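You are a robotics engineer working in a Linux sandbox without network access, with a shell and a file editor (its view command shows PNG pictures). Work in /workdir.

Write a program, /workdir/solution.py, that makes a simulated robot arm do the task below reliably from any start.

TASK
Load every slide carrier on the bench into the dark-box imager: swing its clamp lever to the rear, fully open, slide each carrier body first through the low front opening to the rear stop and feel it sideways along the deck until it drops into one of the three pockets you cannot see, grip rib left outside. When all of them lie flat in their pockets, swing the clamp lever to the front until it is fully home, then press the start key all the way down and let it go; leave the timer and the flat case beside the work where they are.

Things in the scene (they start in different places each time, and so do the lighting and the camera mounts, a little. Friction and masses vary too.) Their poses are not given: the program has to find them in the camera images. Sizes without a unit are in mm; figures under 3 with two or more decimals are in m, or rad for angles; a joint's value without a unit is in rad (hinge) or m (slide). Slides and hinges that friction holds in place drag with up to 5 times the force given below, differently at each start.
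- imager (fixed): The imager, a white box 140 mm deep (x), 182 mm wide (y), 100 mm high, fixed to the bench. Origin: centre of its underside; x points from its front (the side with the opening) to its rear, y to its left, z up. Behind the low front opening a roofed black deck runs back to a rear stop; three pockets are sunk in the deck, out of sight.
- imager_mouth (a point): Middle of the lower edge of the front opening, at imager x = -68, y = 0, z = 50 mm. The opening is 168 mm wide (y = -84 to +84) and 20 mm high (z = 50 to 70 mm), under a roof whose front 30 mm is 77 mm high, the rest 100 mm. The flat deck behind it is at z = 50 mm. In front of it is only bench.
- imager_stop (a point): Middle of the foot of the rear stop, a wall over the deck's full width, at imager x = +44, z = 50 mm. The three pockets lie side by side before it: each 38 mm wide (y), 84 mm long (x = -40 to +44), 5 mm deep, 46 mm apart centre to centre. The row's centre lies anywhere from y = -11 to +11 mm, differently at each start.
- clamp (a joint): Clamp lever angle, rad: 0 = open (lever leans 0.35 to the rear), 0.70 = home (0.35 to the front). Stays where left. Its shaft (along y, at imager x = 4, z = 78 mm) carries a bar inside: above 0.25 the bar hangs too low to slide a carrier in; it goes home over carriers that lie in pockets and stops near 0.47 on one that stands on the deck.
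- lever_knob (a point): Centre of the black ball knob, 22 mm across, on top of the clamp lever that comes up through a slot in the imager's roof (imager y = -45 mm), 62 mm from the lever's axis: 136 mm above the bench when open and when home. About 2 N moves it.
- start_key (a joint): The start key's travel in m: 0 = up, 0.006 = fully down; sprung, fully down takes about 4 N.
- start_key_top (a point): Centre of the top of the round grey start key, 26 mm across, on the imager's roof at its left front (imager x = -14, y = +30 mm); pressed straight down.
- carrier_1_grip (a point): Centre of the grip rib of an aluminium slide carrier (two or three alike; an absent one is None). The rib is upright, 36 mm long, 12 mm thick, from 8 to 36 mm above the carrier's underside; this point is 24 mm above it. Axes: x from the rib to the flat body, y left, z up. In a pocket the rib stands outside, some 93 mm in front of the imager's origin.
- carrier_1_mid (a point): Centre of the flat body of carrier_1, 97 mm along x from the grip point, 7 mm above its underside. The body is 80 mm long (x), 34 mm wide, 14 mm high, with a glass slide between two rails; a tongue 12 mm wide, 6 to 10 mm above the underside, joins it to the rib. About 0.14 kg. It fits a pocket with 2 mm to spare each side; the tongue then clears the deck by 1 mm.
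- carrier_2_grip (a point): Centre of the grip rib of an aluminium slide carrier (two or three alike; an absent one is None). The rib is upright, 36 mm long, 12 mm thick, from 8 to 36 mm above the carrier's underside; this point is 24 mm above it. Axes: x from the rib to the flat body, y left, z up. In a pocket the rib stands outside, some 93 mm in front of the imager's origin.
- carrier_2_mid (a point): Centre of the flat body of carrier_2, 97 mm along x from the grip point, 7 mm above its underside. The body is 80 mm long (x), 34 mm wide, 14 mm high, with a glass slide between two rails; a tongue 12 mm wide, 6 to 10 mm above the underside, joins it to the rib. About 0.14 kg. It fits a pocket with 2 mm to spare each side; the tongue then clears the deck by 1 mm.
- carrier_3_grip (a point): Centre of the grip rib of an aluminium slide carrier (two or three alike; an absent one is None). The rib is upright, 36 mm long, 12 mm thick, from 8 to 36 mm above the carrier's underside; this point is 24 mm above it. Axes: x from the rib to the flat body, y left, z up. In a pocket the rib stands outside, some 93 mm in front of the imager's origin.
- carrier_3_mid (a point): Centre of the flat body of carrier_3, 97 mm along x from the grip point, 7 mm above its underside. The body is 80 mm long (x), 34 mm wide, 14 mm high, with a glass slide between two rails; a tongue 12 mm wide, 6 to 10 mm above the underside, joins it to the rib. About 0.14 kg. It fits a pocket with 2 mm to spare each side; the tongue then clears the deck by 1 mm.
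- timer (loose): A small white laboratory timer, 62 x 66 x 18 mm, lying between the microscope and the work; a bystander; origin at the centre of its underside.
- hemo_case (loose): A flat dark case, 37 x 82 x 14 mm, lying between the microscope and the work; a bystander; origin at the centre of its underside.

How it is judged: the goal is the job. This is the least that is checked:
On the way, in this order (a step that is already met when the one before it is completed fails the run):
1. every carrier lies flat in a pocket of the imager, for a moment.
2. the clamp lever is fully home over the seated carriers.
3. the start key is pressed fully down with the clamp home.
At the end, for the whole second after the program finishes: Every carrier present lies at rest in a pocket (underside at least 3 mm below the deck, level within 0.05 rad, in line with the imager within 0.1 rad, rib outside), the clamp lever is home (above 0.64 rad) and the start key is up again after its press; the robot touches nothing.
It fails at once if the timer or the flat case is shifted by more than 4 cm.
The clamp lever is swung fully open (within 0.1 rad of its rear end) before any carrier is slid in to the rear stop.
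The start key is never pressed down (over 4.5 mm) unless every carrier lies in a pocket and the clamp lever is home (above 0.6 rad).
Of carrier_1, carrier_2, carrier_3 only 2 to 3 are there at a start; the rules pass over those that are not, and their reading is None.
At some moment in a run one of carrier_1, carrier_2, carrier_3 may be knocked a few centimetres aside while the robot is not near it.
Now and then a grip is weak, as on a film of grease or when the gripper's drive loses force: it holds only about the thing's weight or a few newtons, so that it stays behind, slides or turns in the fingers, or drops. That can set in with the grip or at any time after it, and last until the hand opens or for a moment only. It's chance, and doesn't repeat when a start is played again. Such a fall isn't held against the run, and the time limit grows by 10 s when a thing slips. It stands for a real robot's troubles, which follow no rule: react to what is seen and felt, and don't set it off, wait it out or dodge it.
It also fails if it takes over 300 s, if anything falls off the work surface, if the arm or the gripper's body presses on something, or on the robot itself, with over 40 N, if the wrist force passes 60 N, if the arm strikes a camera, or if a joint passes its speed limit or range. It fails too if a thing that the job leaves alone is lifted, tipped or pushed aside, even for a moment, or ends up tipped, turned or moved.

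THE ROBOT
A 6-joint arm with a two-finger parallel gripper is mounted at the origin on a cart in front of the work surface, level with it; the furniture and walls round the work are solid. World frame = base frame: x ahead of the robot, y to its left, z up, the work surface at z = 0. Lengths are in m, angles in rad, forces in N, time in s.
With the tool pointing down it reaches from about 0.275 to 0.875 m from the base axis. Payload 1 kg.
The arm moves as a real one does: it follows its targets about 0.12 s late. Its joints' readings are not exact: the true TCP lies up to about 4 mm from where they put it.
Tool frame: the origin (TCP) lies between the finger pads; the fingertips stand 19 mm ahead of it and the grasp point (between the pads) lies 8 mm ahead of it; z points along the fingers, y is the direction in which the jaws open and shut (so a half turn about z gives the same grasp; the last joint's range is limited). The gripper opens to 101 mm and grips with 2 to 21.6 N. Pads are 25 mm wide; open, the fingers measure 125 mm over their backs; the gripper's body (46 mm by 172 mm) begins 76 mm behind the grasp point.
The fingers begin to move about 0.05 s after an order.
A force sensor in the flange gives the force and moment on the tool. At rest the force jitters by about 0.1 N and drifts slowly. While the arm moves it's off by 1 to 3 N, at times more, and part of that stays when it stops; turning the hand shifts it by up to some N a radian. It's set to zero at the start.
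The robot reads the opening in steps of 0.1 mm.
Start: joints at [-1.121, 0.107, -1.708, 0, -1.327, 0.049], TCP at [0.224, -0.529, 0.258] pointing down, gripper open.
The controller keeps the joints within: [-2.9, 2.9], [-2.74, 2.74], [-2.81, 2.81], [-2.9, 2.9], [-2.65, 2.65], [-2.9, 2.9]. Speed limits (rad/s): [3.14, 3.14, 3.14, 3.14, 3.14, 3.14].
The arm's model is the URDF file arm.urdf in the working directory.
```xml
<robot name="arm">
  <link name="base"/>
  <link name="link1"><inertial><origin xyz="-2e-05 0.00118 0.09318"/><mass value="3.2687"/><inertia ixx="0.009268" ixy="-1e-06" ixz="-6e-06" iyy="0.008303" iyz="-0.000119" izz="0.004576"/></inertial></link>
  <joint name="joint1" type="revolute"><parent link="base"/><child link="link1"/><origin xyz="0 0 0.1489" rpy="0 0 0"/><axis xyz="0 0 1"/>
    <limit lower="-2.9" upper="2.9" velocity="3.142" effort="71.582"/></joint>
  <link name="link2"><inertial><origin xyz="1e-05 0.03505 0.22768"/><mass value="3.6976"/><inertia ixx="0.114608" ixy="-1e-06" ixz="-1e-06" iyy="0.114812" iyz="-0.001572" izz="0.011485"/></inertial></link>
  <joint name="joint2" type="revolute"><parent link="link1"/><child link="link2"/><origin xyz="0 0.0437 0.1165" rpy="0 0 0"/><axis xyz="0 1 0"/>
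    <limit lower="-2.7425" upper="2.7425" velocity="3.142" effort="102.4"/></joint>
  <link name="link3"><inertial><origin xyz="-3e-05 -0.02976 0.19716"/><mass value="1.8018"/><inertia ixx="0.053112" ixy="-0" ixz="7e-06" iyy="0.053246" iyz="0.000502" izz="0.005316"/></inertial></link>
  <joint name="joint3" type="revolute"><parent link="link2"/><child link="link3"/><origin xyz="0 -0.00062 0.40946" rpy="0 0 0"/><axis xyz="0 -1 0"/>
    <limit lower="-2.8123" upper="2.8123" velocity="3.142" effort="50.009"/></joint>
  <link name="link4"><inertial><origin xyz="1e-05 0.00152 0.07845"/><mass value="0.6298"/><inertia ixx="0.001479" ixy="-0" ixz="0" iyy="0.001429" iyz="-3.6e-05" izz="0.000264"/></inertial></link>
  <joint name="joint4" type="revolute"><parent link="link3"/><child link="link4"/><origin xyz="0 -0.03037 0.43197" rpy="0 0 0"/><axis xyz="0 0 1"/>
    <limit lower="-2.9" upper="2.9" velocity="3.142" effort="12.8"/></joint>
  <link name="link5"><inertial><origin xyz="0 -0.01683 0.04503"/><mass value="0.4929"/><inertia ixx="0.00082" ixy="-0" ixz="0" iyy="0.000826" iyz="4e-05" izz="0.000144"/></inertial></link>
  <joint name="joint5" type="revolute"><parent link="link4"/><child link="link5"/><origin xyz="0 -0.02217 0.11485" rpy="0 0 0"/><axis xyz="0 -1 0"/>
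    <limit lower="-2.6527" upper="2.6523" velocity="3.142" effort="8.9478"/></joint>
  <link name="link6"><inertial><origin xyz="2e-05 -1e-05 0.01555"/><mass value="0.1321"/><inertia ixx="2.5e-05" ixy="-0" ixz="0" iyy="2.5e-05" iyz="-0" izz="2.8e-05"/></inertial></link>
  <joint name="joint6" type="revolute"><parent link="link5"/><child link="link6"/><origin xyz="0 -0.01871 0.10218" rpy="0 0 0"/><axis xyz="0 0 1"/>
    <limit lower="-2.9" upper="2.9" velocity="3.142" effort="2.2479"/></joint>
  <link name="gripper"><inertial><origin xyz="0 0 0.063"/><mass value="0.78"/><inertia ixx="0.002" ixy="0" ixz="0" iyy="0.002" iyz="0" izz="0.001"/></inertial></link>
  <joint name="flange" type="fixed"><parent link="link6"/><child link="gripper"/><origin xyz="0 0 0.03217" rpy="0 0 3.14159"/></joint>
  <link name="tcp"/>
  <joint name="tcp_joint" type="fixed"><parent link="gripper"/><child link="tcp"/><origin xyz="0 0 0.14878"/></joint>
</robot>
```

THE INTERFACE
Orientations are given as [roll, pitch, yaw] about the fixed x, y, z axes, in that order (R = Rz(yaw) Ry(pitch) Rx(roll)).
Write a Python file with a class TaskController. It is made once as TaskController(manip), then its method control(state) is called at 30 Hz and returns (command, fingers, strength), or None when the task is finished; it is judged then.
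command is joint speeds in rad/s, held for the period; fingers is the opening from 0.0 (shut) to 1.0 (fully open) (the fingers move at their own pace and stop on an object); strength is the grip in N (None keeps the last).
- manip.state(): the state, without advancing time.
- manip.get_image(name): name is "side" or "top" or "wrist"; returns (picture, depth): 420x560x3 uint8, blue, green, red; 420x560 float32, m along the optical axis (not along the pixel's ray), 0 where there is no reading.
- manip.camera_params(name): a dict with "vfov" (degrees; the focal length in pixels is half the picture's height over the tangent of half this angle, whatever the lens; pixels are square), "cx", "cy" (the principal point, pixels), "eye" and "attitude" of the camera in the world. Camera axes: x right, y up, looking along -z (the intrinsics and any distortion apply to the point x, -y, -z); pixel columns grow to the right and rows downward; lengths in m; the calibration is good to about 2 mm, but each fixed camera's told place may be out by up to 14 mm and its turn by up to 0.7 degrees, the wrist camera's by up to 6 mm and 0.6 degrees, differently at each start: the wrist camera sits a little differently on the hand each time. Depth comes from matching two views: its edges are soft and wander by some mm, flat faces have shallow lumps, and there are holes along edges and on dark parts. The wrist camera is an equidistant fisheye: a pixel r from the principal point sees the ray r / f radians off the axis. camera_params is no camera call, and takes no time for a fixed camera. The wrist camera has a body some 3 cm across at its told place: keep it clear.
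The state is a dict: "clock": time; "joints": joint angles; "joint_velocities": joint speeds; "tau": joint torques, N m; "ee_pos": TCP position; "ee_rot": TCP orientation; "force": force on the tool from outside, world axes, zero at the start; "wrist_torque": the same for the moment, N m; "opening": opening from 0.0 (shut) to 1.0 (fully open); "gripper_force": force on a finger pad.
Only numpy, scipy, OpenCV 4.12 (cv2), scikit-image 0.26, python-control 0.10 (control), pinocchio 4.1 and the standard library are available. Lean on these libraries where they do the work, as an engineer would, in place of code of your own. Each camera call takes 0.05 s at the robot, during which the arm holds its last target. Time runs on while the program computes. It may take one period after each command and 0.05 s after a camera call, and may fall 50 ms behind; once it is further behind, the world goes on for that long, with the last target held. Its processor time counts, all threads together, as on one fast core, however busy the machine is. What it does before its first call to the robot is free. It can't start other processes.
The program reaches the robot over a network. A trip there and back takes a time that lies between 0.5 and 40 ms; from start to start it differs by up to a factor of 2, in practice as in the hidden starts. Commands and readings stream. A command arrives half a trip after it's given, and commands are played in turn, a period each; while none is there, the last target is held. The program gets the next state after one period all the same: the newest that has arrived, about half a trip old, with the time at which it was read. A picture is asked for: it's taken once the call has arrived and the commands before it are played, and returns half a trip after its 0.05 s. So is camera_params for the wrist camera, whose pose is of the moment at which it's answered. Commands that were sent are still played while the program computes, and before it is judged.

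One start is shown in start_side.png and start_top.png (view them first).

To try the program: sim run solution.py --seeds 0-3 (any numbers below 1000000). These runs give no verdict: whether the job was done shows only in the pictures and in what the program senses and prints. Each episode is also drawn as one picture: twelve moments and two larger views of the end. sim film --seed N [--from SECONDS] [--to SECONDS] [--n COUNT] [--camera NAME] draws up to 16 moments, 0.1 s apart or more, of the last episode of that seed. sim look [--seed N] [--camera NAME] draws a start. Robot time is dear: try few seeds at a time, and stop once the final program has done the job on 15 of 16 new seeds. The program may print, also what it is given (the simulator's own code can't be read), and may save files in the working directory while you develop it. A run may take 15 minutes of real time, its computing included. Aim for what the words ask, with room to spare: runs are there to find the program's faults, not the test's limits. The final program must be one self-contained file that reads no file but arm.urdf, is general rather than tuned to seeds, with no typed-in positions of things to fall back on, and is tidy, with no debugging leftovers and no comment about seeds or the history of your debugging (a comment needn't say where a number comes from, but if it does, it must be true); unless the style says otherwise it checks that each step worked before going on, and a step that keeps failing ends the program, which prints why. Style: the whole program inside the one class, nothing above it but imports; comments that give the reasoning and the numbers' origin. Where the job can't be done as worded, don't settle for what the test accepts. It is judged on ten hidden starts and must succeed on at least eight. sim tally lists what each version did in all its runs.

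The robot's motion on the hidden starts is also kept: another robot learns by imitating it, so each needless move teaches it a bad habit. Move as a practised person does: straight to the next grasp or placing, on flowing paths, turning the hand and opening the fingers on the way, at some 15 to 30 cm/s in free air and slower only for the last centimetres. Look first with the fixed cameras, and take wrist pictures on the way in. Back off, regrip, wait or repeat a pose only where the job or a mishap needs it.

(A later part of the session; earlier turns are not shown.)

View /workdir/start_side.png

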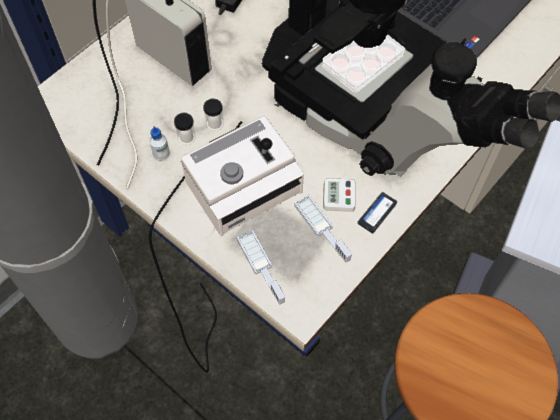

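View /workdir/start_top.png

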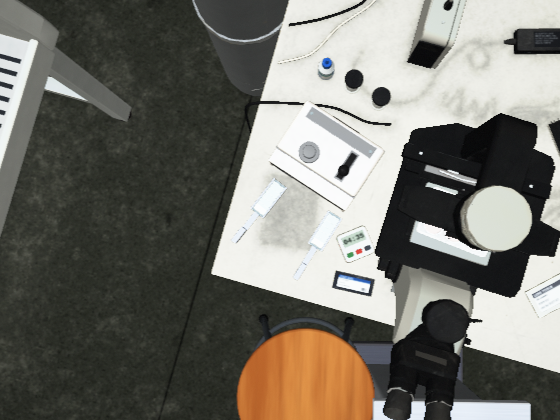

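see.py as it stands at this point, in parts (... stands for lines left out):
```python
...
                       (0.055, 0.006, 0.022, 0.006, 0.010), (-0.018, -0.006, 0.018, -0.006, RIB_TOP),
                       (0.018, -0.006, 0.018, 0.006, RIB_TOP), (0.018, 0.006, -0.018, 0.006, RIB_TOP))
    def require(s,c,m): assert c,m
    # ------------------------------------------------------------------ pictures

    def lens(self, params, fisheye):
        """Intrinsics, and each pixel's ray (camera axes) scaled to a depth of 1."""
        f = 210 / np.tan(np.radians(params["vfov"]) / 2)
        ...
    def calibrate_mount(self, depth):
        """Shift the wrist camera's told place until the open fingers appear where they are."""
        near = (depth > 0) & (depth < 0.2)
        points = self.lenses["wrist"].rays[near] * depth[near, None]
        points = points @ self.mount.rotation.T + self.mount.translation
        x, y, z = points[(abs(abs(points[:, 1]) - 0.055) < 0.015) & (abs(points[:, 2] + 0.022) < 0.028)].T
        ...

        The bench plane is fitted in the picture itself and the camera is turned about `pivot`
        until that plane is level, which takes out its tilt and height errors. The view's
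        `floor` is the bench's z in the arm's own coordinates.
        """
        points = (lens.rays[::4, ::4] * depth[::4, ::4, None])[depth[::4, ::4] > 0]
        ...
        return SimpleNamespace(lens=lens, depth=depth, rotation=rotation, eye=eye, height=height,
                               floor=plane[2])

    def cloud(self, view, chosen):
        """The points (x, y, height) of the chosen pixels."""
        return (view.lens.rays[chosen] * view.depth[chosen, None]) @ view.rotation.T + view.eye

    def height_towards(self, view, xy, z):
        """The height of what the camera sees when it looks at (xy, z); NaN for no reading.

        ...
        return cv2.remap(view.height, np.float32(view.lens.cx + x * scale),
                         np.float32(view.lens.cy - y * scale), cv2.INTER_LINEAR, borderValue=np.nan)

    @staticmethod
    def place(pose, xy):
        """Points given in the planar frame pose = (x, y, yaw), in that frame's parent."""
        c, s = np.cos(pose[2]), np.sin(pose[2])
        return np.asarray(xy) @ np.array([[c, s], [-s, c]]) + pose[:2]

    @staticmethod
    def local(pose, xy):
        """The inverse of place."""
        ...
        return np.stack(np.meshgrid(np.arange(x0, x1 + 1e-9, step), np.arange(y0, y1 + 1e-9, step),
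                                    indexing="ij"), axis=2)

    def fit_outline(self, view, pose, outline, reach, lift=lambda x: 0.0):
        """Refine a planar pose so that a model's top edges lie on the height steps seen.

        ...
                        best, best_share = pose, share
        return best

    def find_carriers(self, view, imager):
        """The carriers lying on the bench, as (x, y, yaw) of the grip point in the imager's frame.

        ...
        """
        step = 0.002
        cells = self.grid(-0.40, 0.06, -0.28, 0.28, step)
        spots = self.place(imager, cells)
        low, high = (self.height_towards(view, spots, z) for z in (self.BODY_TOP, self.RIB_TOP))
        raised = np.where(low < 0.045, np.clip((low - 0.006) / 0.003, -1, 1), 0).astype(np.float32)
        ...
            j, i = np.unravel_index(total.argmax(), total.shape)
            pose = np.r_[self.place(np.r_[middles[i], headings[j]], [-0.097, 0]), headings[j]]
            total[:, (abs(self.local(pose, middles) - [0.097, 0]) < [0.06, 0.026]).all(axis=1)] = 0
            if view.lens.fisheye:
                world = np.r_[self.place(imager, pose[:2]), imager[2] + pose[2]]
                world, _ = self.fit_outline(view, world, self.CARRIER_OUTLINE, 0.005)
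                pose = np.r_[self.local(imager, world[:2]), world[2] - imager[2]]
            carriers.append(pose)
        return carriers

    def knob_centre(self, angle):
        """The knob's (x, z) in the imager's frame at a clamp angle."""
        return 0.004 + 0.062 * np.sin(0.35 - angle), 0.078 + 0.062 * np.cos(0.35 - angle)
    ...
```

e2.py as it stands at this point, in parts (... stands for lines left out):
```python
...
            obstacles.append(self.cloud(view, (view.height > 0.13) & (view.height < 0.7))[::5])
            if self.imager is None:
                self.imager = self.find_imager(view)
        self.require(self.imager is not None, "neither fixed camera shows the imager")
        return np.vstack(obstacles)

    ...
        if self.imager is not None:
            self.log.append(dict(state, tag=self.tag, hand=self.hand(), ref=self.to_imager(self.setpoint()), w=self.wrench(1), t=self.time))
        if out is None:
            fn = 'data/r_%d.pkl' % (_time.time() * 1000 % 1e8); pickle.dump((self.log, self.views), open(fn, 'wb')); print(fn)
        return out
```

```bash
cd /workdir; cat > solution.py <<'E'
from types import SimpleNamespace

import cv2
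import numpy as np
import pinocchio as pin
from scipy.optimize import least_squares


class TaskController:
    """Opens the imager's clamp, loads the slide carriers by feel, clamps them and presses start.

    The job is one generator, `run`, resumed once per control period. The fixed cameras give the
    imager's rough place and the obstacles; wrist pictures taken on the way give the rest.

    A hand pose is (x, y, z, yaw, pitch, roll) of the TCP in the imager's frame, z over the bench.
    With the three angles zero the fingers point down and the wrist camera is towards the imager's
    rear; positive pitch lowers a held carrier's far end, its "nose". Units: m, rad, N, s.
    """

    DT = 1 / 30
    # The arm sags at the start, so its readings there are not the target that speeds add to.
    START_JOINTS = (-1.121, 0.107, -1.708, 0.0, -1.327, 0.049)

    # Imager and carrier, from the task's description.
    ROOF, LEDGE, DECK, MOUTH_X, STOP_X = 0.100, 0.077, 0.050, -0.068, 0.044
    POCKET_DEPTH, POCKET_PITCH = 0.005, 0.046
    LEVER_Y, HOME, KEY = -0.045, 0.70, (-0.014, 0.030)
    RIB_TOP, CARRIER_LENGTH = 0.036, 0.137
    # Measured in wrist depth pictures: the glass over the carrier's underside, the height at
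    # which the body's outline shows, a finger's side face (tool x) and the inner face of an
    # open finger (tool z against |y|).
    GLASS, BODY_TOP, FINGER_EDGE = 0.0097, 0.012, 0.011
    FINGER_PROFILE = ((-0.060, -0.033, -0.012, -0.010, 0.008), (0.053, 0.057, 0.0525, 0.0505, 0.0505))
    # Top edges (x0, y0, x1, y1, z), counter-clockwise. The roof's sides are rounded by 2 mm.
    IMAGER_OUTLINE = (
        (-0.068, 0.091, -0.068, -0.091, LEDGE), (-0.068, -0.091, -0.040, -0.091, LEDGE),
        (-0.040, 0.091, -0.068, 0.091, LEDGE), (-0.038, 0.089, -0.038, -0.089, ROOF),
        (-0.038, -0.089, 0.070, -0.089, ROOF), (0.070, -0.089, 0.070, 0.089, ROOF),
        (0.070, 0.089, -0.038, 0.089, ROOF))
    BODY_OUTLINE = (
        (0.057, -0.017, 0.137, -0.017, BODY_TOP), (0.137, -0.017, 0.137, 0.017, BODY_TOP),
        (0.137, 0.017, 0.057, 0.017, BODY_TOP), (0.057, 0.017, 0.057, 0.007, BODY_TOP),
        (0.057, -0.007, 0.057, -0.017, BODY_TOP), (0.022, -0.006, 0.055, -0.006, 0.010),
        (0.055, 0.006, 0.022, 0.006, 0.010))
    RIB_OUTLINE = (
        (-0.018, -0.006, 0.018, -0.006, RIB_TOP), (0.018, -0.006, 0.018, 0.006, RIB_TOP),
        (0.018, 0.006, -0.018, 0.006, RIB_TOP))

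    # The carrier hangs out from the fingers, so it is gripped with full force, with the pads
    # over the rib's whole height and a little towards the body.
    FIRM, GRIP_HEIGHT, GRIP_AHEAD = 21.6, 0.028, 0.002
    NOSE = CARRIER_LENGTH - GRIP_AHEAD
    # 26 mm leaves 7 mm each side of the rib and keeps the fingers off the neighbours.
    AJAR = 26 / 101
    # Carried 1 mm nose-down, the carrier meets the deck with its nose alone. The nose then finds
    # a pocket over the full 4 mm of play, even with a small error in yaw.
    NOSE_DOWN = 0.012
    # The nose's underside on the way in: a 14 mm body in the middle of a 20 mm opening.
    ENTRY = DECK + 0.003
    # Push on the deck while feeling: more than the arm's own friction, so that the nose drops.
    PRELOAD = 3.0
    # From the wrist sensor down to the carrier. Moments are read in place of forces where
    # possible: they drift by some 0.02 N m, which over these levers is under 0.2 N.
    WRIST_LEVER = 0.17
    # At the lever the hand leans left, so that its 172 mm body hardly passes the imager's side,
    # where the microscope stands. The fingertips stay above the lever's stem.
    LEAN, PUSH_HEIGHT = -0.35, 0.144

    def __init__(self, manip):
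        cv2.setNumThreads(1)
        self.manip = manip
        self.model = pin.buildModelFromUrdf("arm.urdf")
        self.data = self.model.createData()
        self.tcp = self.model.getFrameId("tcp")
        self.target = np.array(self.START_JOINTS)
        start = self.tool_pose(self.target)
        self.goal = self.world_pose(start.translation, pin.rpy.matrixToRpy(start.rotation))
        self.strokes = []
        self.time = 0.0
        self.fingers, self.strength = 1.0, self.FIRM
        self.history = []
        self.bias = np.zeros(6)
        self.wrist_lens = None
        self.mount = None       # the wrist camera in the tool frame
        self.imager = None      # (x, y, yaw) in the world
        self.floor = 0.0        # the bench's z in the arm's own coordinates
        self.waiting = []       # carriers on the bench: (x, y, yaw) of the grip point
        self.seated = []        # y of the ribs of the carriers in pockets
        self.astray = []        # ribs of carriers that are inside but not in a pocket
        self.count = 2          # carriers known to exist
        self.job = self.run()

    def control(self, state):
        self.note(state)
        try:
            next(self.job)
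        except StopIteration:
            return None
        except RuntimeError as reason:
            print("Stopped:", reason)
            return None
        self.time += self.DT
        speeds = (self.solve_joints(self.setpoint()) - self.target) / self.DT
        speeds /= max(1.0, abs(speeds).max() / 2.2)     # 70 % of the joints' limit
        self.target = self.target + speeds * self.DT
        return speeds, self.fingers, self.strength

    @staticmethod
    def require(condition, reason):
        if not condition:
            raise RuntimeError(reason)

    # ------------------------------------------------------------------ the job

    def run(self):
        obstacles = self.survey()
        yield from self.fly_over(obstacles, self.to_world(-0.10, 0.0, 0.28))
        yield from self.follow(lead=0.3)
        view = yield from self.locate_imager()
        yield from self.open_clamp(view)
        yield from self.load_carriers()
        key_top = yield from self.close_clamp()
        yield from self.press_key(key_top)
        print(f"Done: {self.count} carriers seated, clamp home, start key pressed.")

    def locate_imager(self):
        """Fix the imager's pose from above, where the wrist camera has all of it in view."""
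        for _ in range(3):
            view = self.look()
            pose = self.find_imager(view)
            if pose is not None:
                self.imager, self.floor = pose, view.floor
                return view
            self.shift([0, 0, 0.03])
            yield from self.follow()
        raise RuntimeError("the wrist camera does not show the imager")

    # ------------------------------------------------------------------ lever and key

    def at_knob(self, angle, side, gap=0.0, z=PUSH_HEIGHT):
        """The pose with the shut fingers `gap` before (side -1) or behind (+1) the knob."""
        x = self.knob_centre(angle)[0] + side * (0.011 + self.FINGER_EDGE + gap)
        return [x, self.LEVER_Y + 0.002, z, 0, 0, self.LEAN]

    def push_lever(self, angle, way):
        """Push the knob to the rear (way +1) or the front (-1) until it stands at its end stop.

        Pushing needs no grip. The lever drags with up to 10 N, so force alone does not mark the
        stop: the hand must also have stalled, near where the stop should be.
        """
        end = self.at_knob(angle, -way)
        self.move(end, 0.08)
        yield from self.pause(0.2)
        self.tare()

        def stalled():
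            force, x = -way * self.wrench()[0], self.hand()[0]
            still = abs(x - self.hand(back=4)[0]) < 0.0005
            return force > 20 or (force > 6 and still and way * (x - end[0]) > -0.003)

        if not (yield from self.follow(lead=0.3, stop=stalled)):
            self.shift([way * 0.022], 0.025)
            yield from self.follow(stop=stalled)

    def open_clamp(self, view):
        self.fingers = 0.0
        angle = self.clamp_angle(view)
        for attempt in range(3):
            self.move(self.at_knob(self.HOME if angle is None else angle, -1, gap=0.022), 0.22)
            if attempt == 0:
                yield
                self.take_stock(view)
            yield from self.follow(lead=0.3)
            yield from self.push_lever(0.0, +1)
            self.head_for_carrier(sideways_after=0.0)
            yield from self.pause(0.2)
            view = self.look()
            angle = self.clamp_angle(view)
            if angle is not None and angle < 0.06:
                # A second sight of the imager, averaged in, steadies its yaw.
                pose, share = self.fit_outline(view, self.imager, self.IMAGER_OUTLINE, 0.008)
                if share > 0.5:
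                    self.imager[2] = (self.imager[2] + pose[2]) / 2
                return
            self.halt()
        raise RuntimeError("the clamp lever does not open fully")

    def close_clamp(self):
        """Pull the lever home and move over the start key; returns the height of the key's top."""
        self.fingers = 0.0
        angle = 0.0
        for _ in range(3):
            # Over the knob, whose top is 151 mm high at most, and down behind it.
            self.move(self.at_knob(angle, +1, gap=0.012, z=0.185))
            yield from self.follow(lead=0.25)
            self.move(self.at_knob(angle, +1, gap=0.016), 0.15, 0.25)
            yield from self.follow(lead=0.22)
            yield from self.push_lever(self.HOME, -1)
            # Off the knob to the left first: the key lies further forward than the fingers.
            self.move([self.hand()[0] + 0.004, self.KEY[1], 0.16], 0.2)
            yield from self.pause(0.3)
            self.move([*self.KEY, 0.16], 0.2)
            yield from self.follow(lead=0.15)
            view = self.look()
            angle = self.clamp_angle(view)
            if angle is not None and angle > 0.65:
                return self.key_height(view)
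            angle = 0.0 if angle is None else angle
            self.shift([0, 0, 0.025])
            yield from self.follow(lead=0.3)
        raise RuntimeError("the clamp lever does not go home")

    def press_key(self, top):
        touch = top + 0.019     # the fingertips stand 19 mm ahead of the TCP
        for force in (8.0, 14.0):
            self.move([*self.KEY, touch + 0.003], 0.1, 0.25)
            yield from self.follow(lead=0.25)
            self.shift([0, 0, -0.028], 0.03, 0.25)
            self.tare()
            # The spring gives 4 N at most: twice that, 5 mm down or more, is the key's end stop.
            down = lambda: self.wrench()[2] > force and self.hand()[2] < touch - 0.005
            yield from self.follow(stop=lambda: down() or self.wrench()[2] > 22)
            pressed = down()
            yield from self.pause(0.1)
            self.move([*self.KEY, touch + 0.04], 0.15)
            yield from self.follow(lead=-0.1)
            if pressed:
                return
        raise RuntimeError("the start key does not go fully down")

    # ------------------------------------------------------------------ carriers

    def load_carriers(self):
        """Load until a picture shows every carrier in a pocket.

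        Each round starts from a fresh picture, so a carrier that was knocked aside, slipped or
        missed its pocket is simply dealt with from where it now lies.
        """
        for _ in range(12):
            yield from self.look_on_the_way()
            if len(self.seated) >= self.count:
                return
            if self.astray:
                yield from self.reseat(self.astray[0])
            else:
                yield from self.load(self.next_carrier())
        raise RuntimeError(f"only {len(self.seated)} of {self.count} carriers could be seated")

    def next_carrier(self):
        """The one nearest the middle: it goes in straight, and no other has to cross its rib."""
        return min(self.waiting, key=lambda carrier: abs(carrier[1]))

    def head_for_carrier(self, sideways_after):
        """Start back towards the next carrier; the sideways part starts so many seconds later."""
        x, y, yaw = self.next_carrier() if self.waiting else (-0.18, 0.0, 0.0)
        here = self.aim()
        self.move([x + 0.005, here[1], 0.09], 0.22, 0.35)
        self.shift([0, y - here[1], 0, yaw], 0.18, 0.35, delay=sideways_after)

    def look_on_the_way(self):
        if self.aim()[0] < -0.15:
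            # From 165 mm before the imager the camera has both the ribs and the bench in view.
            yield from self.follow(lead=0.1, stop=lambda: self.hand()[0] < -0.11, halt=False)
            self.fingers = self.AJAR
            yield from self.follow(lead=0.1, stop=lambda: self.hand()[0] < -0.16, halt=False)
        else:
            yield from self.follow(lead=0.2)
        view = self.look()
        self.floor = view.floor
        self.take_stock(view)
        for x, y in ((-0.16, 0.0), (-0.22, 0.05), (-0.12, -0.02)):
            if self.waiting or self.astray or len(self.seated) >= self.count:
                return
            # One is missing from that picture: look over the whole place from higher up.
            self.shift([0, 0, 0.22 - self.aim()[2]])
            self.move([x, y, 0.22])
            yield from self.follow()
            self.take_stock(self.look())
        self.require(self.waiting or self.astray or len(self.seated) >= self.count,
                     "a carrier is nowhere to be seen")

    def take_stock(self, view):
        ribs = self.find_ribs(view)
        self.seated = [rib.y for rib in ribs if rib.seated]
        self.astray = [rib for rib in ribs if not rib.seated]
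        self.waiting = self.find_carriers(view)
        self.count = min(3, max(self.count, len(ribs) + len(self.waiting)))

    def plan_sweep(self, y):
        """From where to where to feel for the free pocket nearest to y."""
        pitch = self.POCKET_PITCH
        lanes = [round(seated / pitch) for seated in self.seated]
        lane = min({-1, 0, 1} - set(lanes), key=lambda k: abs(k * pitch - y))
        if lanes:
            # A seated carrier shows the row's place to within its 2 mm of play and a picture's 1 mm.
            centre, doubt = np.mean(np.array(self.seated) - pitch * np.array(lanes)) + lane * pitch, 0.003
        else:
            centre, doubt = lane * pitch, 0.011
        # Start on the deck, just beyond doubt and play, on the side the carrier comes from,
        # unless the body would come within 7 mm of the opening's side there.
        side = 1 if y > centre else -1
        if abs(centre + side * (doubt + 0.003)) > 0.060:
            side = -side
        return centre + side * (doubt + 0.003), centre - side * (doubt + 0.005)

    def grasp(self, x, y, z, yaw, clear):
        """Come down on a rib from the height `clear` and shut on it; True if it is held."""
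        x, y = self.place(np.array([x, y, yaw]), [self.GRIP_AHEAD, 0])
        self.fingers, self.strength = self.AJAR, self.FIRM
        self.move([x, y, clear, yaw], 0.2)
        yield from self.follow(lead=0.25)
        self.move([x, y, z, yaw], 0.16)
        self.tare()
        blocked = yield from self.follow(lead=0.03, stop=lambda: self.wrench()[2] > 7)
        if not blocked:
            self.fingers = 0.0
            yield from self.pause(0.3)
            self.tare(samples=3)
        return not blocked and self.holding()

    def holding(self):
        """Whether the fingers stand as on a 12 mm rib."""
        return 0.010 < self.history[-1]["opening"] * 0.101 < 0.015

    def let_go(self, inside):
        """Open, and leave along the rib for the next carrier, or upwards if there is none."""
        self.fingers = self.AJAR
        yield from self.pause(0.17)
        if inside and self.waiting:
            self.head_for_carrier(sideways_after=0.27)
        else:
            x, y, _, yaw = self.aim()[:4]
            self.move([x, y, 0.15 if inside else 0.11, yaw])

    def load(self, carrier):
        """Take a carrier from the bench to a pocket, or put it back if the grip fails."""
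        self.waiting = [other for other in self.waiting if other is not carrier]
        if not (yield from self.grasp(*carrier[:2], self.GRIP_HEIGHT, carrier[2], clear=0.075)):
            yield from self.let_go(inside=False)
            return
        picked = self.aim()
        sweep = self.plan_sweep(carrier[1])
        yield from self.lift_to_mouth(carrier, sweep[0])
        x = self.aim()[0]
        for _ in range(3):
            entry = self.entry_pose(self.look())
            if entry is None:
                break
            self.move([x, sweep[0], *entry], 0.1, 0.2)
            yield from self.follow(lead=0.15)
            if (yield from self.slide_in()):
                yield from self.feel_for_pocket(*sweep)
                yield from self.let_go(inside=True)
                return
            self.move([x, *self.aim()[1:]], 0.12)
            yield from self.follow()
        print("The carrier slipped or did not go in: putting it down to grip it afresh.")
        yield from self.put_back(picked)

    def lift_to_mouth(self, carrier, y):
        """Lift the carrier and start it towards its place before the opening, in line with it."""
        nose = self.place(carrier, [self.CARRIER_LENGTH, 0])
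        span = (y, carrier[1], nose[1])
        # The nose stays 20 mm before the opening, room for the last corrections.
        x = min(self.aim()[0], self.MOUTH_X - 0.020 - self.NOSE)
        # Seated ribs reach out to x = -111 mm at the height the carrier is lifted to. If the body
        # would pass within 7 mm of one, it is drawn out from under them first.
        if any(min(span) - 0.030 < rib < max(span) + 0.030 for rib in self.seated):
            x = min(x, -0.119 - self.NOSE)
            self.shift([x - self.aim()[0], 0, 0.020], 0.15, 0.25)
            yield from self.follow(lead=0.2)
        z = self.ENTRY + self.GRIP_HEIGHT + self.NOSE * self.NOSE_DOWN
        self.shift([0, 0, z - self.aim()[2], 0, self.NOSE_DOWN], 0.18)
        yield from self.follow(lead=0.3)
        self.move([x, y, z, 0, self.NOSE_DOWN], 0.15)
        yield from self.pause(0.37)     # until the lagging arm has made the lift

    def slide_in(self):
        """Slide the body in to 4 mm before the rear stop; False if it sags outside or is blocked.

        The sensor was zeroed with the carrier on the bench, so the pitch moment holds its
        overhanging weight, about 0.12 N m. Once the nose is in, the deck may take that over.
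        """
        def trouble():
            outside = self.hand()[0] + self.NOSE < self.MOUTH_X
            blocked = self.wrench(2)[4] > 0.12 + 2.5 * self.WRIST_LEVER
            return blocked or not self.holding() or (outside and self.wrench(5)[4] < 0.04)

        self.move([self.STOP_X - self.NOSE - 0.004, *self.aim()[1:]], 0.15)
        return not (yield from self.follow(lead=0.15, stop=trouble))

    def feel_for_pocket(self, start, end):
        """Find the rear stop, then sweep the nose along the deck until it drops, and lay it flat.

        Returns early if the carrier gives way in the fingers. It lies safe on the deck by now,
        and the next picture tells whether it is seated.
        """
        free = self.wrench(8)[4]
        self.shift([0.013], 0.02, 0.15)
        if not (yield from self.follow(lead=-0.1, stop=lambda: self.wrench()[4] - free > 1.3 * self.WRIST_LEVER)):
            return
        # The pocket leaves 4 mm of play lengthwise: stand 2 mm off the stop.
        hover = np.r_[self.hand()[0] - 0.002, self.aim()[1:]]
        for attempt in range(3):
            hover[1] = start
            self.move(hover, 0.03, 0.15)
            yield from self.follow(lead=0.1 if attempt == 0 else -0.1)
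            self.shift([0, 0, -0.009], 0.011, 0.1)
            # The arm's lag carries it on from this first touch to about the preload.
            if not (yield from self.follow(stop=lambda: (free - self.wrench()[4]) / self.NOSE > 0.8)):
                return
            found = yield from self.sweep(end, free)
            if found is not None:
                y, deck = found
                pitch = hover[4] - self.NOSE_DOWN
                z = deck - self.POCKET_DEPTH + self.NOSE * pitch
                self.move([hover[0], y, z, hover[3], pitch], 0.03, 0.2)
                yield from self.follow(lead=-0.1)
                return
            self.shift([0, 0, hover[2] - self.aim()[2]], 0.03, 0.15)
            yield from self.follow()
            start, end = self.aim()[1], start + 0.002 * np.sign(start - end)

    def sweep(self, end, free):
        """Slide the nose sideways under the preload; `free` is the pitch moment without contact.

        Returns the pocket's y and the deck's level in terms of `nose`, or None if none was felt.
        """
        def nose(back=0):
            pose = self.hand(back)
            return pose[2] - self.NOSE * pose[4]

        way = np.sign(end - self.aim()[1])
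        twist, lowest = self.wrench(3)[5], self.goal[2] - 0.004
        levels, loaded = [nose()], 0
        self.shift([0, end - self.aim()[1]], 0.013, 0.15)
        for _ in self.follow(lead=-0.15):
            load = (free - self.wrench()[4]) / self.NOSE
            loaded += load > 0.5 * self.PRELOAD
            deck = np.median(levels[-12:])
            dropped = loaded > 4 and (load < 0.25 * self.PRELOAD or nose() < deck - 0.002)
            at_wall = -way * (self.wrench()[5] - twist) / self.NOSE > 2.0
            if dropped or at_wall:
                self.halt()
                # It drops 2 mm before the pocket's middle and meets the wall 2 mm past it.
                return self.hand(back=1)[1] + way * (-0.002 if at_wall else 0.0015), deck
            levels.append(nose())
            # The arm gives about 1 mm per N and lags, so the height is trimmed only gently.
            rate = np.clip(0.0015 * (load - self.PRELOAD), -0.004, 0.004)
            self.goal[2] = max(self.goal[2] + rate * self.DT, lowest)
            yield
        return None

    def reseat(self, rib):
        """Grip a carrier that is inside but not in a pocket, and feel it into one from there."""
        print("A carrier is not in its pocket: gripping it again.")
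        drop = self.RIB_TOP - self.GRIP_HEIGHT
        self.shift([0, 0, max(0.125 - self.aim()[2], 0)])
        yield from self.follow(lead=0.3)
        if (yield from self.grasp(rib.x, rib.y, rib.top - drop, rib.yaw, clear=0.125)):
            sweep = self.plan_sweep(rib.y)
            z = self.ENTRY + self.GRIP_HEIGHT + self.NOSE * self.NOSE_DOWN
            x = min(self.aim()[0], self.STOP_X - self.NOSE - 0.004)
            self.move([x, rib.y, z, rib.yaw, self.NOSE_DOWN + rib.slope], 0.05)
            yield from self.follow(lead=0.1)
            self.move([x, sweep[0], z, 0, self.NOSE_DOWN + rib.slope], 0.05)
            yield from self.follow(lead=0.1)
            if (yield from self.slide_in()):
                yield from self.feel_for_pocket(*sweep)
        yield from self.let_go(inside=True)

    def put_back(self, picked):
        """Lay a carrier that has turned in the fingers down where it was picked up."""
        self.halt()
        if self.holding():
            # A hanging nose slides forward as it is laid flat: leave it room before the imager.
            x = min(picked[0], self.MOUTH_X - 0.025 - self.NOSE)
            self.move([x, picked[1], self.aim()[2], picked[3]], 0.1)
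            yield from self.follow(lead=0.2)
            self.move([x, *picked[1:]], 0.08)
            for _ in self.follow(lead=-0.1, stop=lambda: self.wrench()[2] > 8):
                if self.wrench()[4] < -0.1:
                    self.strength = 5.0     # the nose is down: let the rib turn in the pads
                yield
        yield from self.let_go(inside=False)

    # ------------------------------------------------------------------ motion

    def tool_pose(self, joints):
        pin.framesForwardKinematics(self.model, self.data, joints)
        return self.data.oMf[self.tcp].copy()

    def solve_joints(self, pose):
        """Newton steps from the last target, which is at most one period away."""
        rotation = pin.rpy.rpyToMatrix(pose[5] + np.pi, pose[4], pose[3])
        joints = self.target.copy()
        for _ in range(3):
            now = self.tool_pose(joints)
            error = np.r_[pose[:3] - now.translation, pin.log3(rotation @ now.rotation.T)]
            jacobian = pin.computeFrameJacobian(self.model, self.data, joints, self.tcp, pin.LOCAL_WORLD_ALIGNED)
            joints += np.linalg.solve(jacobian, error)
        return joints

    @staticmethod
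    def world_pose(position, rpy):
        return np.r_[position, rpy[2], rpy[1], rpy[0] % (2 * np.pi) - np.pi]

    def to_world(self, x, y, z, yaw=0.0, pitch=0.0, roll=0.0):
        return np.r_[self.place(self.imager, [x, y]), z + self.floor, yaw + self.imager[2], pitch, roll]

    def to_imager(self, pose):
        return np.r_[self.local(self.imager, pose[:2]), pose[2] - self.floor, pose[3] - self.imager[2], pose[4:]]

    def hand(self, back=0):
        """The hand's measured pose, now or `back` readings ago."""
        state = self.history[-1 - back]
        return self.to_imager(self.world_pose(state["ee_pos"], state["ee_rot"]))

    def aim(self):
        """The pose at which the strokes under way will end."""
        return self.to_imager(self.goal)

    def stroke(self, goal, speed, ramp, delay=0.0):
        """Start a straight stroke to a world pose, turning at 1 rad/s at most.

        Strokes add up: one begun while another slows down rounds the corner between them, and a
        correction from a picture joins the motion under way.
        """
        change = goal - self.goal
        duration = max(np.linalg.norm(change[:3]) / speed, abs(change[3:]).max(), ramp)
        self.strokes.append((self.time + delay, duration, ramp, change))
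        self.goal = goal

    def move(self, pose, speed=0.25, ramp=0.3, delay=0.0):
        self.stroke(self.to_world(*pose), speed, ramp, delay)

    def shift(self, change, speed=0.25, ramp=0.3, delay=0.0):
        self.move(self.aim() + np.r_[change, np.zeros(6 - len(change))], speed, ramp, delay)

    def setpoint(self):
        """The goal less what is left of each stroke; speeds rise and fall as half cosines."""
        def run_up(t, ramp):
            u = min(max(t, 0), ramp)
            return u / 2 - ramp / (2 * np.pi) * np.sin(np.pi * u / ramp) + max(t - ramp, 0)

        self.strokes = [stroke for stroke in self.strokes if self.time < sum(stroke[:3])]
        pose = self.goal.copy()
        for start, duration, ramp, change in self.strokes:
            t = self.time - start
            pose -= change * (1 - (run_up(t, ramp) - run_up(t - duration, ramp)) / duration)
        return pose

    def halt(self):
        self.goal, self.strokes = self.setpoint(), []

    def follow(self, lead=0.0, stop=lambda: False, halt=True):
        """Run until `lead` seconds before the strokes end; True if `stop` came first."""
        end = max((sum(stroke[:3]) for stroke in self.strokes), default=self.time)
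        while self.time < end - lead:
            if stop():
                if halt:
                    self.halt()
                return True
            yield
        return False

    def pause(self, seconds):
        for _ in range(round(seconds / self.DT)):
            yield

    def fly_over(self, obstacles, end):
        """Head straight for a world pose, arching over whatever stands in the way.

        The fingertips keep 50 mm over what is under them; the wide body, 87 mm above the tips,
        keeps about as much over what is beside them. Both widths allow for the cameras' error.
        """
        start = self.goal
        shares = np.linspace(0, 1, 41)[1:-1]
        track = start[:2] + shares[:, None] * (end[:2] - start[:2])
        apart = np.linalg.norm(obstacles[None, :, :2] - track[:, None], axis=2)
        needed = np.where(apart < 0.07, obstacles[:, 2] + 0.07, np.where(apart < 0.12, obstacles[:, 2] - 0.02, 0))
        needed = needed.max(axis=1, initial=0)
        top = max(needed.max(), start[2], end[2]) + 0.001
        climb = (top - start[2]) / max(((needed - start[2]) / shares).max(), 2 * (top - start[2]))
        sink = (top - end[2]) / max(((needed - end[2]) / (1 - shares)).max(), 2 * (top - end[2]))
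        for share in (climb, 1 - sink):
            via = start + share * (end - start)
            via[2] = top
            self.stroke(via, 0.29, 0.5)
            yield from self.follow(lead=0.5)
        self.stroke(end, 0.27, 0.5)

    # ------------------------------------------------------------------ touch

    def note(self, state):
        self.history = self.history[-29:] + [state]

    def raw_wrench(self, samples):
        return np.mean([np.r_[state["force"], state["wrist_torque"]] for state in self.history[-samples:]], axis=0)

    def tare(self, samples=6):
        self.bias = self.raw_wrench(samples)

    def wrench(self, samples=2):
        """Force and moment on the tool since the last tare, in the imager's axes."""
        world = (self.raw_wrench(samples) - self.bias).reshape(2, 3)
        return (world @ pin.rpy.rpyToMatrix(0, 0, self.imager[2])).ravel()

    # ------------------------------------------------------------------ cameras

    def survey(self):
        """Calibrate the wrist camera, find the imager roughly and return the tall things' points."""
        params = self.manip.camera_params("wrist")
        self.mount = self.tool_pose(np.array(self.manip.state()["joints"])).actInv(self.camera_pose(params))
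        self.wrist_lens = self.lens(params, fisheye=True)
        self.calibrate_mount(self.manip.get_image("wrist")[1])
        obstacles = []
        for name in ("top", "side"):
            params = self.manip.camera_params(name)
            camera = self.camera_pose(params)
            depth = self.manip.get_image(name)[1]
            view = self.level(self.lens(params, fisheye=False), depth, camera, camera.translation)
            obstacles.append(self.cloud(view, (view.height > 0.13) & (view.height < 0.7))[::8])
            if self.imager is None:
                self.imager = self.find_imager(view)
        self.require(self.imager is not None, "neither fixed camera shows the imager")
        return np.vstack(obstacles)

    def look(self):
        """A wrist picture, placed by the joints' readings at the start of its 0.05 s."""
        self.note(self.manip.state())
        depth = self.manip.get_image("wrist")[1]
        self.note(self.manip.state())
        clocks = [state["clock"] for state in self.history]
        tracks = np.transpose([state["joints"] for state in self.history])
        tool = self.tool_pose(np.array([np.interp(clocks[-1] - 0.05, clocks, track) for track in tracks]))
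        view = self.level(self.wrist_lens, depth, tool * self.mount, tool.translation)
        view.hand = self.world_pose(tool.translation - [0, 0, view.floor], pin.rpy.matrixToRpy(tool.rotation))
        return view

    @staticmethod
    def camera_pose(params):
        return pin.SE3(pin.rpy.rpyToMatrix(np.array(params["attitude"])), np.array(params["eye"]))

E
python3 - <<'E'
s=open('p_see.txt').read()
s=s.replace('    # ------------------------------------------------------------------ pictures\n\n','')
s=s.replace('self.lenses["wrist"]','self.wrist_lens').replace('self.CARRIER_OUTLINE','self.BODY_OUTLINE + self.RIB_OUTLINE')
s=s.replace('    def lens(self, params, fisheye):','    @staticmethod\n    def lens(params, fisheye):').replace('    def cloud(self, view, chosen):','    @staticmethod\n    def cloud(view, chosen):').replace('    def height_towards(self, view, xy, z):','    @staticmethod\n    def height_towards(view, xy, z):').replace('    def knob_centre(self, angle):','    @staticmethod\n    def knob_centre(angle):')
s=s.replace('    def fit_outline(','    # ------------------------------------------------------------------ finding things\n\n    def fit_outline(')
s=s.replace('def find_carriers(self, view, imager):','def find_carriers(self, view):').replace('self.place(imager, cells)','self.place(self.imager, cells)')
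s=s.replace('''            if view.lens.fisheye:
                world = np.r_[self.place(imager, pose[:2]), imager[2] + pose[2]]
                world, _ = self.fit_outline(view, world, self.BODY_OUTLINE + self.RIB_OUTLINE, 0.005)
                pose = np.r_[self.local(imager, world[:2]), world[2] - imager[2]]
            carriers.append(pose)
''','''            pose = np.r_[self.place(self.imager, pose[:2]), self.imager[2] + pose[2]]
            pose, _ = self.fit_outline(view, pose, self.BODY_OUTLINE + self.RIB_OUTLINE, 0.005)
            carriers.append(np.r_[self.local(self.imager, pose[:2]), pose[2] - self.imager[2]])
''')
s=s.replace('''    @staticmethod
    def knob_centre''','''    def entry_pose(self, view):
        """The hand's (z, yaw, pitch) that lines the held carrier up with the opening.

        None if the carrier is gone, or has slid or turned in the fingers.
        """
        self.floor = view.floor
        z, yaw, pitch = view.hand[2:5]
        frame = np.r_[view.hand[:2], yaw]
        glass = z - self.GRIP_HEIGHT + self.GLASS
        points = self.cloud(view, abs(view.height - glass) < 0.015)
        points[:, :2] = self.local(frame, points[:, :2])
        points = points[(abs(points[:, 1]) < 0.010) & (abs(points[:, 0] - 0.096) < 0.032)]
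        if len(points) < 2500 or not self.holding():    # a whole body gives some 6000
            return None
        slope, at_grip = np.polyfit(points[:, 0], points[:, 2], 1)
        pose, share = self.fit_outline(view, frame, self.BODY_OUTLINE, 0.005,
                                       lift=lambda x: at_grip - self.GLASS + slope * x)
        slid = np.linalg.norm(self.local(frame, pose[:2]) + [self.GRIP_AHEAD, 0])
        if abs(slope + pitch) > 0.04 or abs(at_grip - glass) > 0.004 or slid > 0.004 or share < 0.5:
            return None
        turn = self.NOSE_DOWN + slope
        nose = at_grip - self.GLASS + self.NOSE * (slope - turn)
        return z + self.ENTRY - nose, yaw - pose[2], pitch + turn

    def find_ribs(self, view):
        """The ribs that stand out of the opening: 81 mm high in a pocket, 86 mm on the deck."""
        step, on_deck = 0.001, self.DECK + self.RIB_TOP
        # Low fingers reach into the same heights, so only what is ahead of them counts.
        first = self.local(self.imager, view.hand[:2])[0] + 0.02 if view.hand[2] < 0.118 else -0.20
        if first > -0.10:
            return []
        cells = self.grid(max(first, -0.20), -0.075, -0.09, 0.09, step)
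        height = self.height_towards(view, self.place(self.imager, cells), on_deck - 0.003)
        mask = cv2.morphologyEx((abs(height - on_deck) < 0.011).astype(np.uint8), cv2.MORPH_CLOSE, np.ones((3, 3)))
        count, labels = cv2.connectedComponents(cv2.morphologyEx(mask, cv2.MORPH_OPEN, np.ones((5, 5))))
        ribs = []
        for label in range(1, count):
            blob = labels == label
            if blob.sum() < 150:    # of 36 mm by 12 mm
                continue
            core = cv2.erode(blob.astype(np.uint8), np.ones((7, 5))).astype(bool) & np.isfinite(height)
            if core.sum() < 30:
                continue
            xs, ys = cells[blob].T
            x, y = xs.min() + 0.0175, ys.mean()
            slope = np.polyfit(cells[core][:, 0], height[core], 1)[0]
            yaw = np.polyfit(xs, ys, 1)[0]
            top = np.median(height[core])
            seated = top < on_deck - 0.003 and abs(x - (self.STOP_X - self.CARRIER_LENGTH - 0.002)) < 0.007
            ribs.append(SimpleNamespace(x=x, y=y, yaw=yaw, top=top, slope=slope, seated=seated))
        return ribs

    def key_height(self, view):
        """The height of the key's top, from the part of it that the fingers do not hide."""
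        cells = self.grid(-0.006, 0.006, -0.006, 0.006, 0.001) + self.KEY
        height = self.height_towards(view, self.place(self.imager, cells), self.ROOF + 0.02)
        height = height[(height > self.ROOF + 0.005) & (height < self.ROOF + 0.03)]
        self.require(height.size > 10, "the start key is not in the picture")
        return np.median(height)

    @staticmethod
    def knob_centre''')
open('solution.py','a').write(s)
E
cat > p_dev.txt <<'E'


import pickle, time as _time
np.set_printoptions(precision=4, suppress=True, linewidth=170)
_Base = TaskController
def _wrap(name):
    f = getattr(_Base, name)
    def g(self, *a, **k):
        r = f(self, *a, **k)
        if name == 'find_ribs': o = [(np.array([q.x, q.y, q.yaw, q.top, q.slope]), bool(q.seated)) for q in r]
        else: o = r if isinstance(r, list) or r is None else np.array(r)
        print('%.1f' % self.history[-1]['clock'], name, o); return r
    setattr(_Base, name, g)
def _wrapg(name):
    f = getattr(_Base, name)
    def g(self, *a, **k):
        self.tag = name; self.t_tag = self.time
        r = yield from f(self, *a, **k)
        self.tag = ''
        print('%.1f' % self.history[-1]['clock'], name, None if r is None else np.array(r), self.hand()*1000//.1/10, self.wrench().round(2)); return r
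    setattr(_Base, name, g)
for _n in 'find_ribs find_carriers entry_pose clamp_angle key_height plan_sweep'.split(): _wrap(_n)
for _n in 'push_lever grasp slide_in sweep feel_for_pocket put_back press_key'.split(): _wrapg(_n)
class TaskController(_Base):
    def __init__(self, manip):
        self.log = []; self.views = []; self.tag = ''
        super().__init__(manip)
    def look(self):
        v = super().look()
        self.views.append(dict(depth=v.depth, height=v.height, rotation=v.rotation, eye=v.eye, floor=v.floor, hand=v.hand, clock=self.history[-1]['clock'], imager=self.imager.copy()))
        return v
    def control(self, state):
        try:
            out = super().control(state)
        except Exception:
            import traceback; print(traceback.format_exc()); out = None
        if self.imager is not None:
            self.log.append(dict(state, tag=self.tag, hand=self.hand(), ref=self.to_imager(self.setpoint()), w=self.wrench(1), t=self.time))
        if out is None:
            fn = 'data/r_%d.pkl' % (_time.time() * 1000 % 1e8); pickle.dump((self.log, self.views), open(fn, 'wb')); print(fn)
        else: out = self.hook(out)
        return out
    def hook(self, out): return out
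E
cat solution.py p_dev.txt > dev.py; sim run dev.py --seeds 0-2
```

```text
seed 0: ran (27.8 s, 0.05 s of it while the program computed)
  peaks (forces smoothed over 0.04 s; joint_speed as a share of its limit): {'wrist_N': 17.09, 'joint_speed': 0.32}
  printed:
    4.5 clamp_angle 0.5950000000000006
    4.5 find_ribs []
    4.5 find_carriers [array([-0.2342,  0.0536, -0.0071]), array([-0.2196, -0.0133, -0.0519])]
    6.5 push_lever None [   5.   -40.3  148.4    1.8   14.  -350.7] [-10.48   0.84   6.5   -0.27   1.75  -0.63]
    6.8 clamp_angle -0.004999999999999866
    7.8 find_ribs []
    7.8 find_carriers [array([-0.235 ,  0.0529, -0.0061]), array([-0.2224, -0.014 , -0.059 ])]
    9.1 grasp True [-220.4  -14.    28.3  -59.5   -0.3   -0.3] [-0.27 -0.07 -0.16 -0.    0.04  0.01]
    9.1 plan_sweep [-0.014  0.016]
    9.8 entry_pose [ 0.0845 -0.001   0.0187]
    11.1 slide_in True [-107.3  -14.    84.4   -2.    18.2    0. ] [-0.12 -0.24 -3.62  0.08  0.13  0.03]
    14.3 sweep [0.0086 0.0762] [-93.6   7.7  77.9  -0.7  21.4   1.3] [ 0.67  0.45 -2.3   0.1   0.12  0.02]
    14.9 feel_for_pocket None [-92.6   9.6  73.2  -0.9   6.5   1.9] [ 0.04  0.45 -2.68  0.11  0.16  0.02]
    15.7 find_ribs [(array([-0.0928,  0.0092, -0.0002,  0.0803, -0.0074]), True)]
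    15.7 find_carriers [array([-0.2354,  0.0543, -0.017 ])]
    17.0 grasp True [-233.3   54.3   28.4  -17.3   -0.5    0. ] [-0.2  -0.28  0.    0.    0.03  0.01]
    17.0 plan_sweep [0.0492 0.0632]
    17.7 entry_pose [ 0.0841 -0.0008  0.0168]
    19.1 slide_in True [-107.7   49.2   84.1   -1.6   16.3    0. ] [-0.7  -0.1  -2.24  0.07  0.13  0.02]
    20.9 sweep [0.0553 0.0777] [-93.6  53.3  76.7   0.8  18.5   0.4] [-0.71  0.29 -2.26  0.13  0.19  0.04]
    21.4 feel_for_pocket None [-93.1  55.7  73.7  -0.9   5.5   0.2] [-1.08  0.42 -0.89  0.05  0.12  0.01]
    22.1 find_ribs []
    22.1 find_carriers []
    22.8 find_ribs [(array([-0.0915,  0.0089,  0.0483,  0.0801, -0.0055]), True), (array([-0.0925,  0.0528,  0.0152,  0.0802, -0.001 ]), True)]
    22.8 find_carriers []
    25.6 push_lever None [   6.9  -42.9  153.1   -2.   -32.1 -339.3] [13.13 -1.51  3.07 -0.39 -2.38  0.78]
    26.4 clamp_angle 0.7050000000000007
    Stopped: the start key is not in the picture
    data/r_19847501.pkl
seed 1: ran (28.87 s)
  peaks (forces smoothed over 0.04 s; joint_speed as a share of its limit): {'wrist_N': 16.49, 'joint_speed': 0.32}
  printed:
    4.5 clamp_angle 0.6700000000000007
    4.5 find_ribs []
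    4.5 find_carriers [array([-0.2426, -0.0093, -0.029 ]), array([-0.2338,  0.0423,  0.0171])]
    6.6 push_lever None [   4.9  -39.8  148.5    1.6    9.6 -348.7] [-8.02  1.64  5.94 -0.14  1.43 -0.5 ]
    6.8 clamp_angle -0.004999999999999866
    7.8 find_ribs []
    7.8 find_carriers [array([-0.2367,  0.0425,  0.0154]), array([-0.2446, -0.0084, -0.0416])]
    9.1 grasp True [-242.5   -8.4   28.4  -42.2   -0.3   -0.3] [-0.   -0.14 -0.04  0.    0.03  0.01]
    9.1 plan_sweep [-0.014  0.016]
    9.8 entry_pose [ 0.0831 -0.0009  0.0134]
    11.2 slide_in True [-107.1  -14.    82.9   -1.7   12.8   -0.1] [-0.05  0.35 -2.43  0.09  0.11  0.02]
    13.6 sweep [-0.0007  0.0765] [-95.7  -2.9  74.6   2.5  17.4  -0.3] [ 0.72  1.07 -2.26  0.22  0.14  0.06]
    14.1 feel_for_pocket None [-93.7   0.   72.6  -0.9   1.4   1.2] [-0.47  0.51 -0.81  0.06  0.14  0.01]
    14.9 find_ribs [(array([-0.0926, -0.0006,  0.015 ,  0.0809,  0.0044]), True)]
    14.9 find_carriers [array([-0.2358,  0.0431,  0.0033])]
    16.2 grasp True [-233.6   43.2   28.4    2.8   -0.6   -0.2] [-0.05  0.02  0.07  0.    0.02  0.01]
    16.2 plan_sweep [0.0394 0.0534]
    16.9 entry_pose [ 0.0835 -0.0007  0.015 ]
    18.3 slide_in True [-108.    39.3   83.4   -1.5   14.5    0. ] [-0.02  1.13 -2.38  0.08  0.13  0.03]
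    20.1 sweep [0.0441 0.0778] [-93.2  43.7  77.3   0.8  15.6   5.1] [ 0.84  0.42 -1.54  0.07  0.07 -0.01]
    20.6 feel_for_pocket None [-93.7  44.5  73.2  -0.2   4.1   0.3] [ 0.11  0.2  -1.76  0.08  0.17  0.02]
    21.3 find_ribs []
    21.3 find_carriers []
    21.9 find_ribs [(array([-0.0915, -0.0002, -0.0365,  0.0808, -0.01  ]), True), (array([-0.0925,  0.0421,  0.0121,  0.0809, -0.0102]), True)]
    21.9 find_carriers []
    24.7 push_lever None [   6.9  -42.9  153.1   -0.9  -30.5 -339.6] [11.96 -0.74  2.61 -0.41 -2.13  0.71]
    25.5 clamp_angle 0.6900000000000007
    25.5 key_height 0.1235245
    27.6 press_key None [-13.9  30.3 182.7  -0.2  -0.8   1.2] [-0.12  0.03 -0.11 -0.    0.   -0.01]
    Done: 2 carriers seated, clamp home, start key pressed.
    data/r_19848869.pkl
seed 2: ran (40.66 s)
  peaks (forces smoothed over 0.04 s; joint_speed as a share of its limit): {'wrist_N': 16.27, 'joint_speed': 0.48}
  printed:
    4.4 clamp_angle 0.6250000000000007
    4.5 find_ribs []
    4.5 find_carriers [array([-0.2451,  0.0561, -0.0435]), array([-0.2399, -0.0068, -0.0558]), array([-0.2174, -0.0779,  0.0075])]
    6.3 push_lever None [   4.1  -41.2  144.1    1.2    7.7 -347.9] [-6.72  3.08  3.68  0.39  1.22 -0.39]
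    6.6 clamp_angle 0.015000000000000152
    7.6 find_ribs []
    7.6 find_carriers [array([-0.2185, -0.0788,  0.0168]), array([-0.2389, -0.0071, -0.0658]), array([-0.246 ,  0.0558, -0.0585])]
    8.8 grasp True [-236.9   -7.2   28.3  -66.2   -0.4   -0.3] [-0.05 -0.08  0.21  0.    0.03  0.01]
    8.8 plan_sweep [-0.014  0.016]
    9.6 entry_pose [0.0833 0.0034 0.0148]
    10.9 slide_in True [-110.9  -13.9   83.2    2.9   14.5   -0.1] [-0.42  0.14 -2.24  0.07  0.13  0.01]
    13.8 sweep [0.0049 0.0764] [-93.2   4.3  76.6   5.8  17.7   3.8] [-0.05  0.53  0.64  0.04 -0.03  0.01]
    14.4 feel_for_pocket None [-92.3   5.3  72.3   3.3   3.2   0.5] [-0.86  0.57 -1.32  0.02  0.11 -0.  ]
    15.2 find_ribs [(array([-0.0933,  0.0045, -0.004 ,  0.0811,  0.0026]), True)]
    15.2 find_carriers [array([-0.2192, -0.0784,  0.0132]), array([-0.2462,  0.0562, -0.06  ]), array([-0.1658, -0.2374,  0.8095])]
    16.5 grasp True [-244.1   56.    28.4  -60.6   -0.4   -0.2] [-0.23 -0.12  0.12  0.    0.03  0.01]
    16.5 plan_sweep [0.0565 0.0425]
    17.2 entry_pose [0.0833 0.0027 0.0153]
    18.6 slide_in True [-108.4   56.5   83.3    1.9   14.8    0. ] [-0.62  0.03 -2.09  0.07  0.11  0.01]
    20.6 sweep [0.0514 0.0774] [-94.7  51.1  77.5   0.8  18.5   0.4] [ 0.48  1.74 -1.44  0.15  0.07  0.04]
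    21.1 feel_for_pocket None [-93.   50.   73.2  -0.8   4.6  -2.7] [-1.26  0.65 -0.4   0.06  0.11  0.  ]
    21.9 find_ribs [(array([-0.0948,  0.0044,  0.015 ,  0.081 , -0.0015]), True), (array([-0.0958,  0.047 , -0.0094,  0.0811,  0.0032]), True)]
    21.9 find_carriers [array([-0.2219, -0.0797,  0.012 ])]
    23.3 grasp True [-219.8  -79.4   28.4   11.9   -0.4    0.1] [-0.09  0.09  0.2   0.    0.01  0.  ]
    23.3 plan_sweep [-0.0493 -0.0353]
    24.1 entry_pose None
    The carrier slipped or did not go in: putting it down to grip it afresh.
    25.8 put_back None [-227.5  -78.1   29.4   12.5   -1.7    3.4] [ 0.35  0.5  -1.28  0.11  0.01  0.02]
    25.8 find_ribs []
    25.8 find_carriers [array([-0.2241, -0.0792,  0.0123])]
    27.1 grasp True [-222.   -79.1   28.1   12.6   -0.2    0. ] [-0.07 -0.05  0.14  0.01  0.01  0.  ]
    27.1 plan_sweep [-0.06 -0.03]
    27.9 entry_pose [0.0832 0.0023 0.0166]
    29.2 slide_in True [-107.4  -60.    83.1    1.4   16.     0. ] [ 0.33  0.32 -2.23  0.01  0.09 -0.01]
    32.2 sweep [-0.0402  0.0759] [-92.5 -42.1  75.    4.   19.8   0.5] [-0.34  1.29 -1.18  0.13  0.06  0.02]
    32.7 feel_for_pocket None [-90.9 -39.6  72.4   2.3   4.7   1. ] [-0.62 -0.37 -0.83 -0.03  0.11 -0.02]
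    33.4 find_ribs []
    33.4 find_carriers []
    34.0 find_ribs [(array([-0.0935,  0.0477, -0.0001,  0.081 , -0.0179]), True), (array([-0.0925, -0.0396,  0.0533,  0.0811, -0.0077]), True), (array([-0.0925,  0.0039, -0.0368,  0.0812, -0.0067]), True)]
    34.0 find_carriers []
    36.6 push_lever None [   6.5  -42.   144.1   -0.6  -16.  -341.9] [11.32  1.18  0.15  0.31 -1.89  0.63]
    37.4 clamp_angle 0.6850000000000007
    37.4 key_height 0.12265164
    39.4 press_key None [-13.8  30.  181.5  -0.4  -0.4   0.5] [ 0.05 -0.15 -0.61  0.01 -0.   -0.  ]
    Done: 3 carriers seated, clamp home, start key pressed.
    data/r_19879279.pkl
seed 0 drawn, picture: /workdir/pics/film_14_0.png
seed 1 drawn, picture: /workdir/pics/film_14_1.png
seed 2 drawn, picture: /workdir/pics/film_14_2.png
3 run
```

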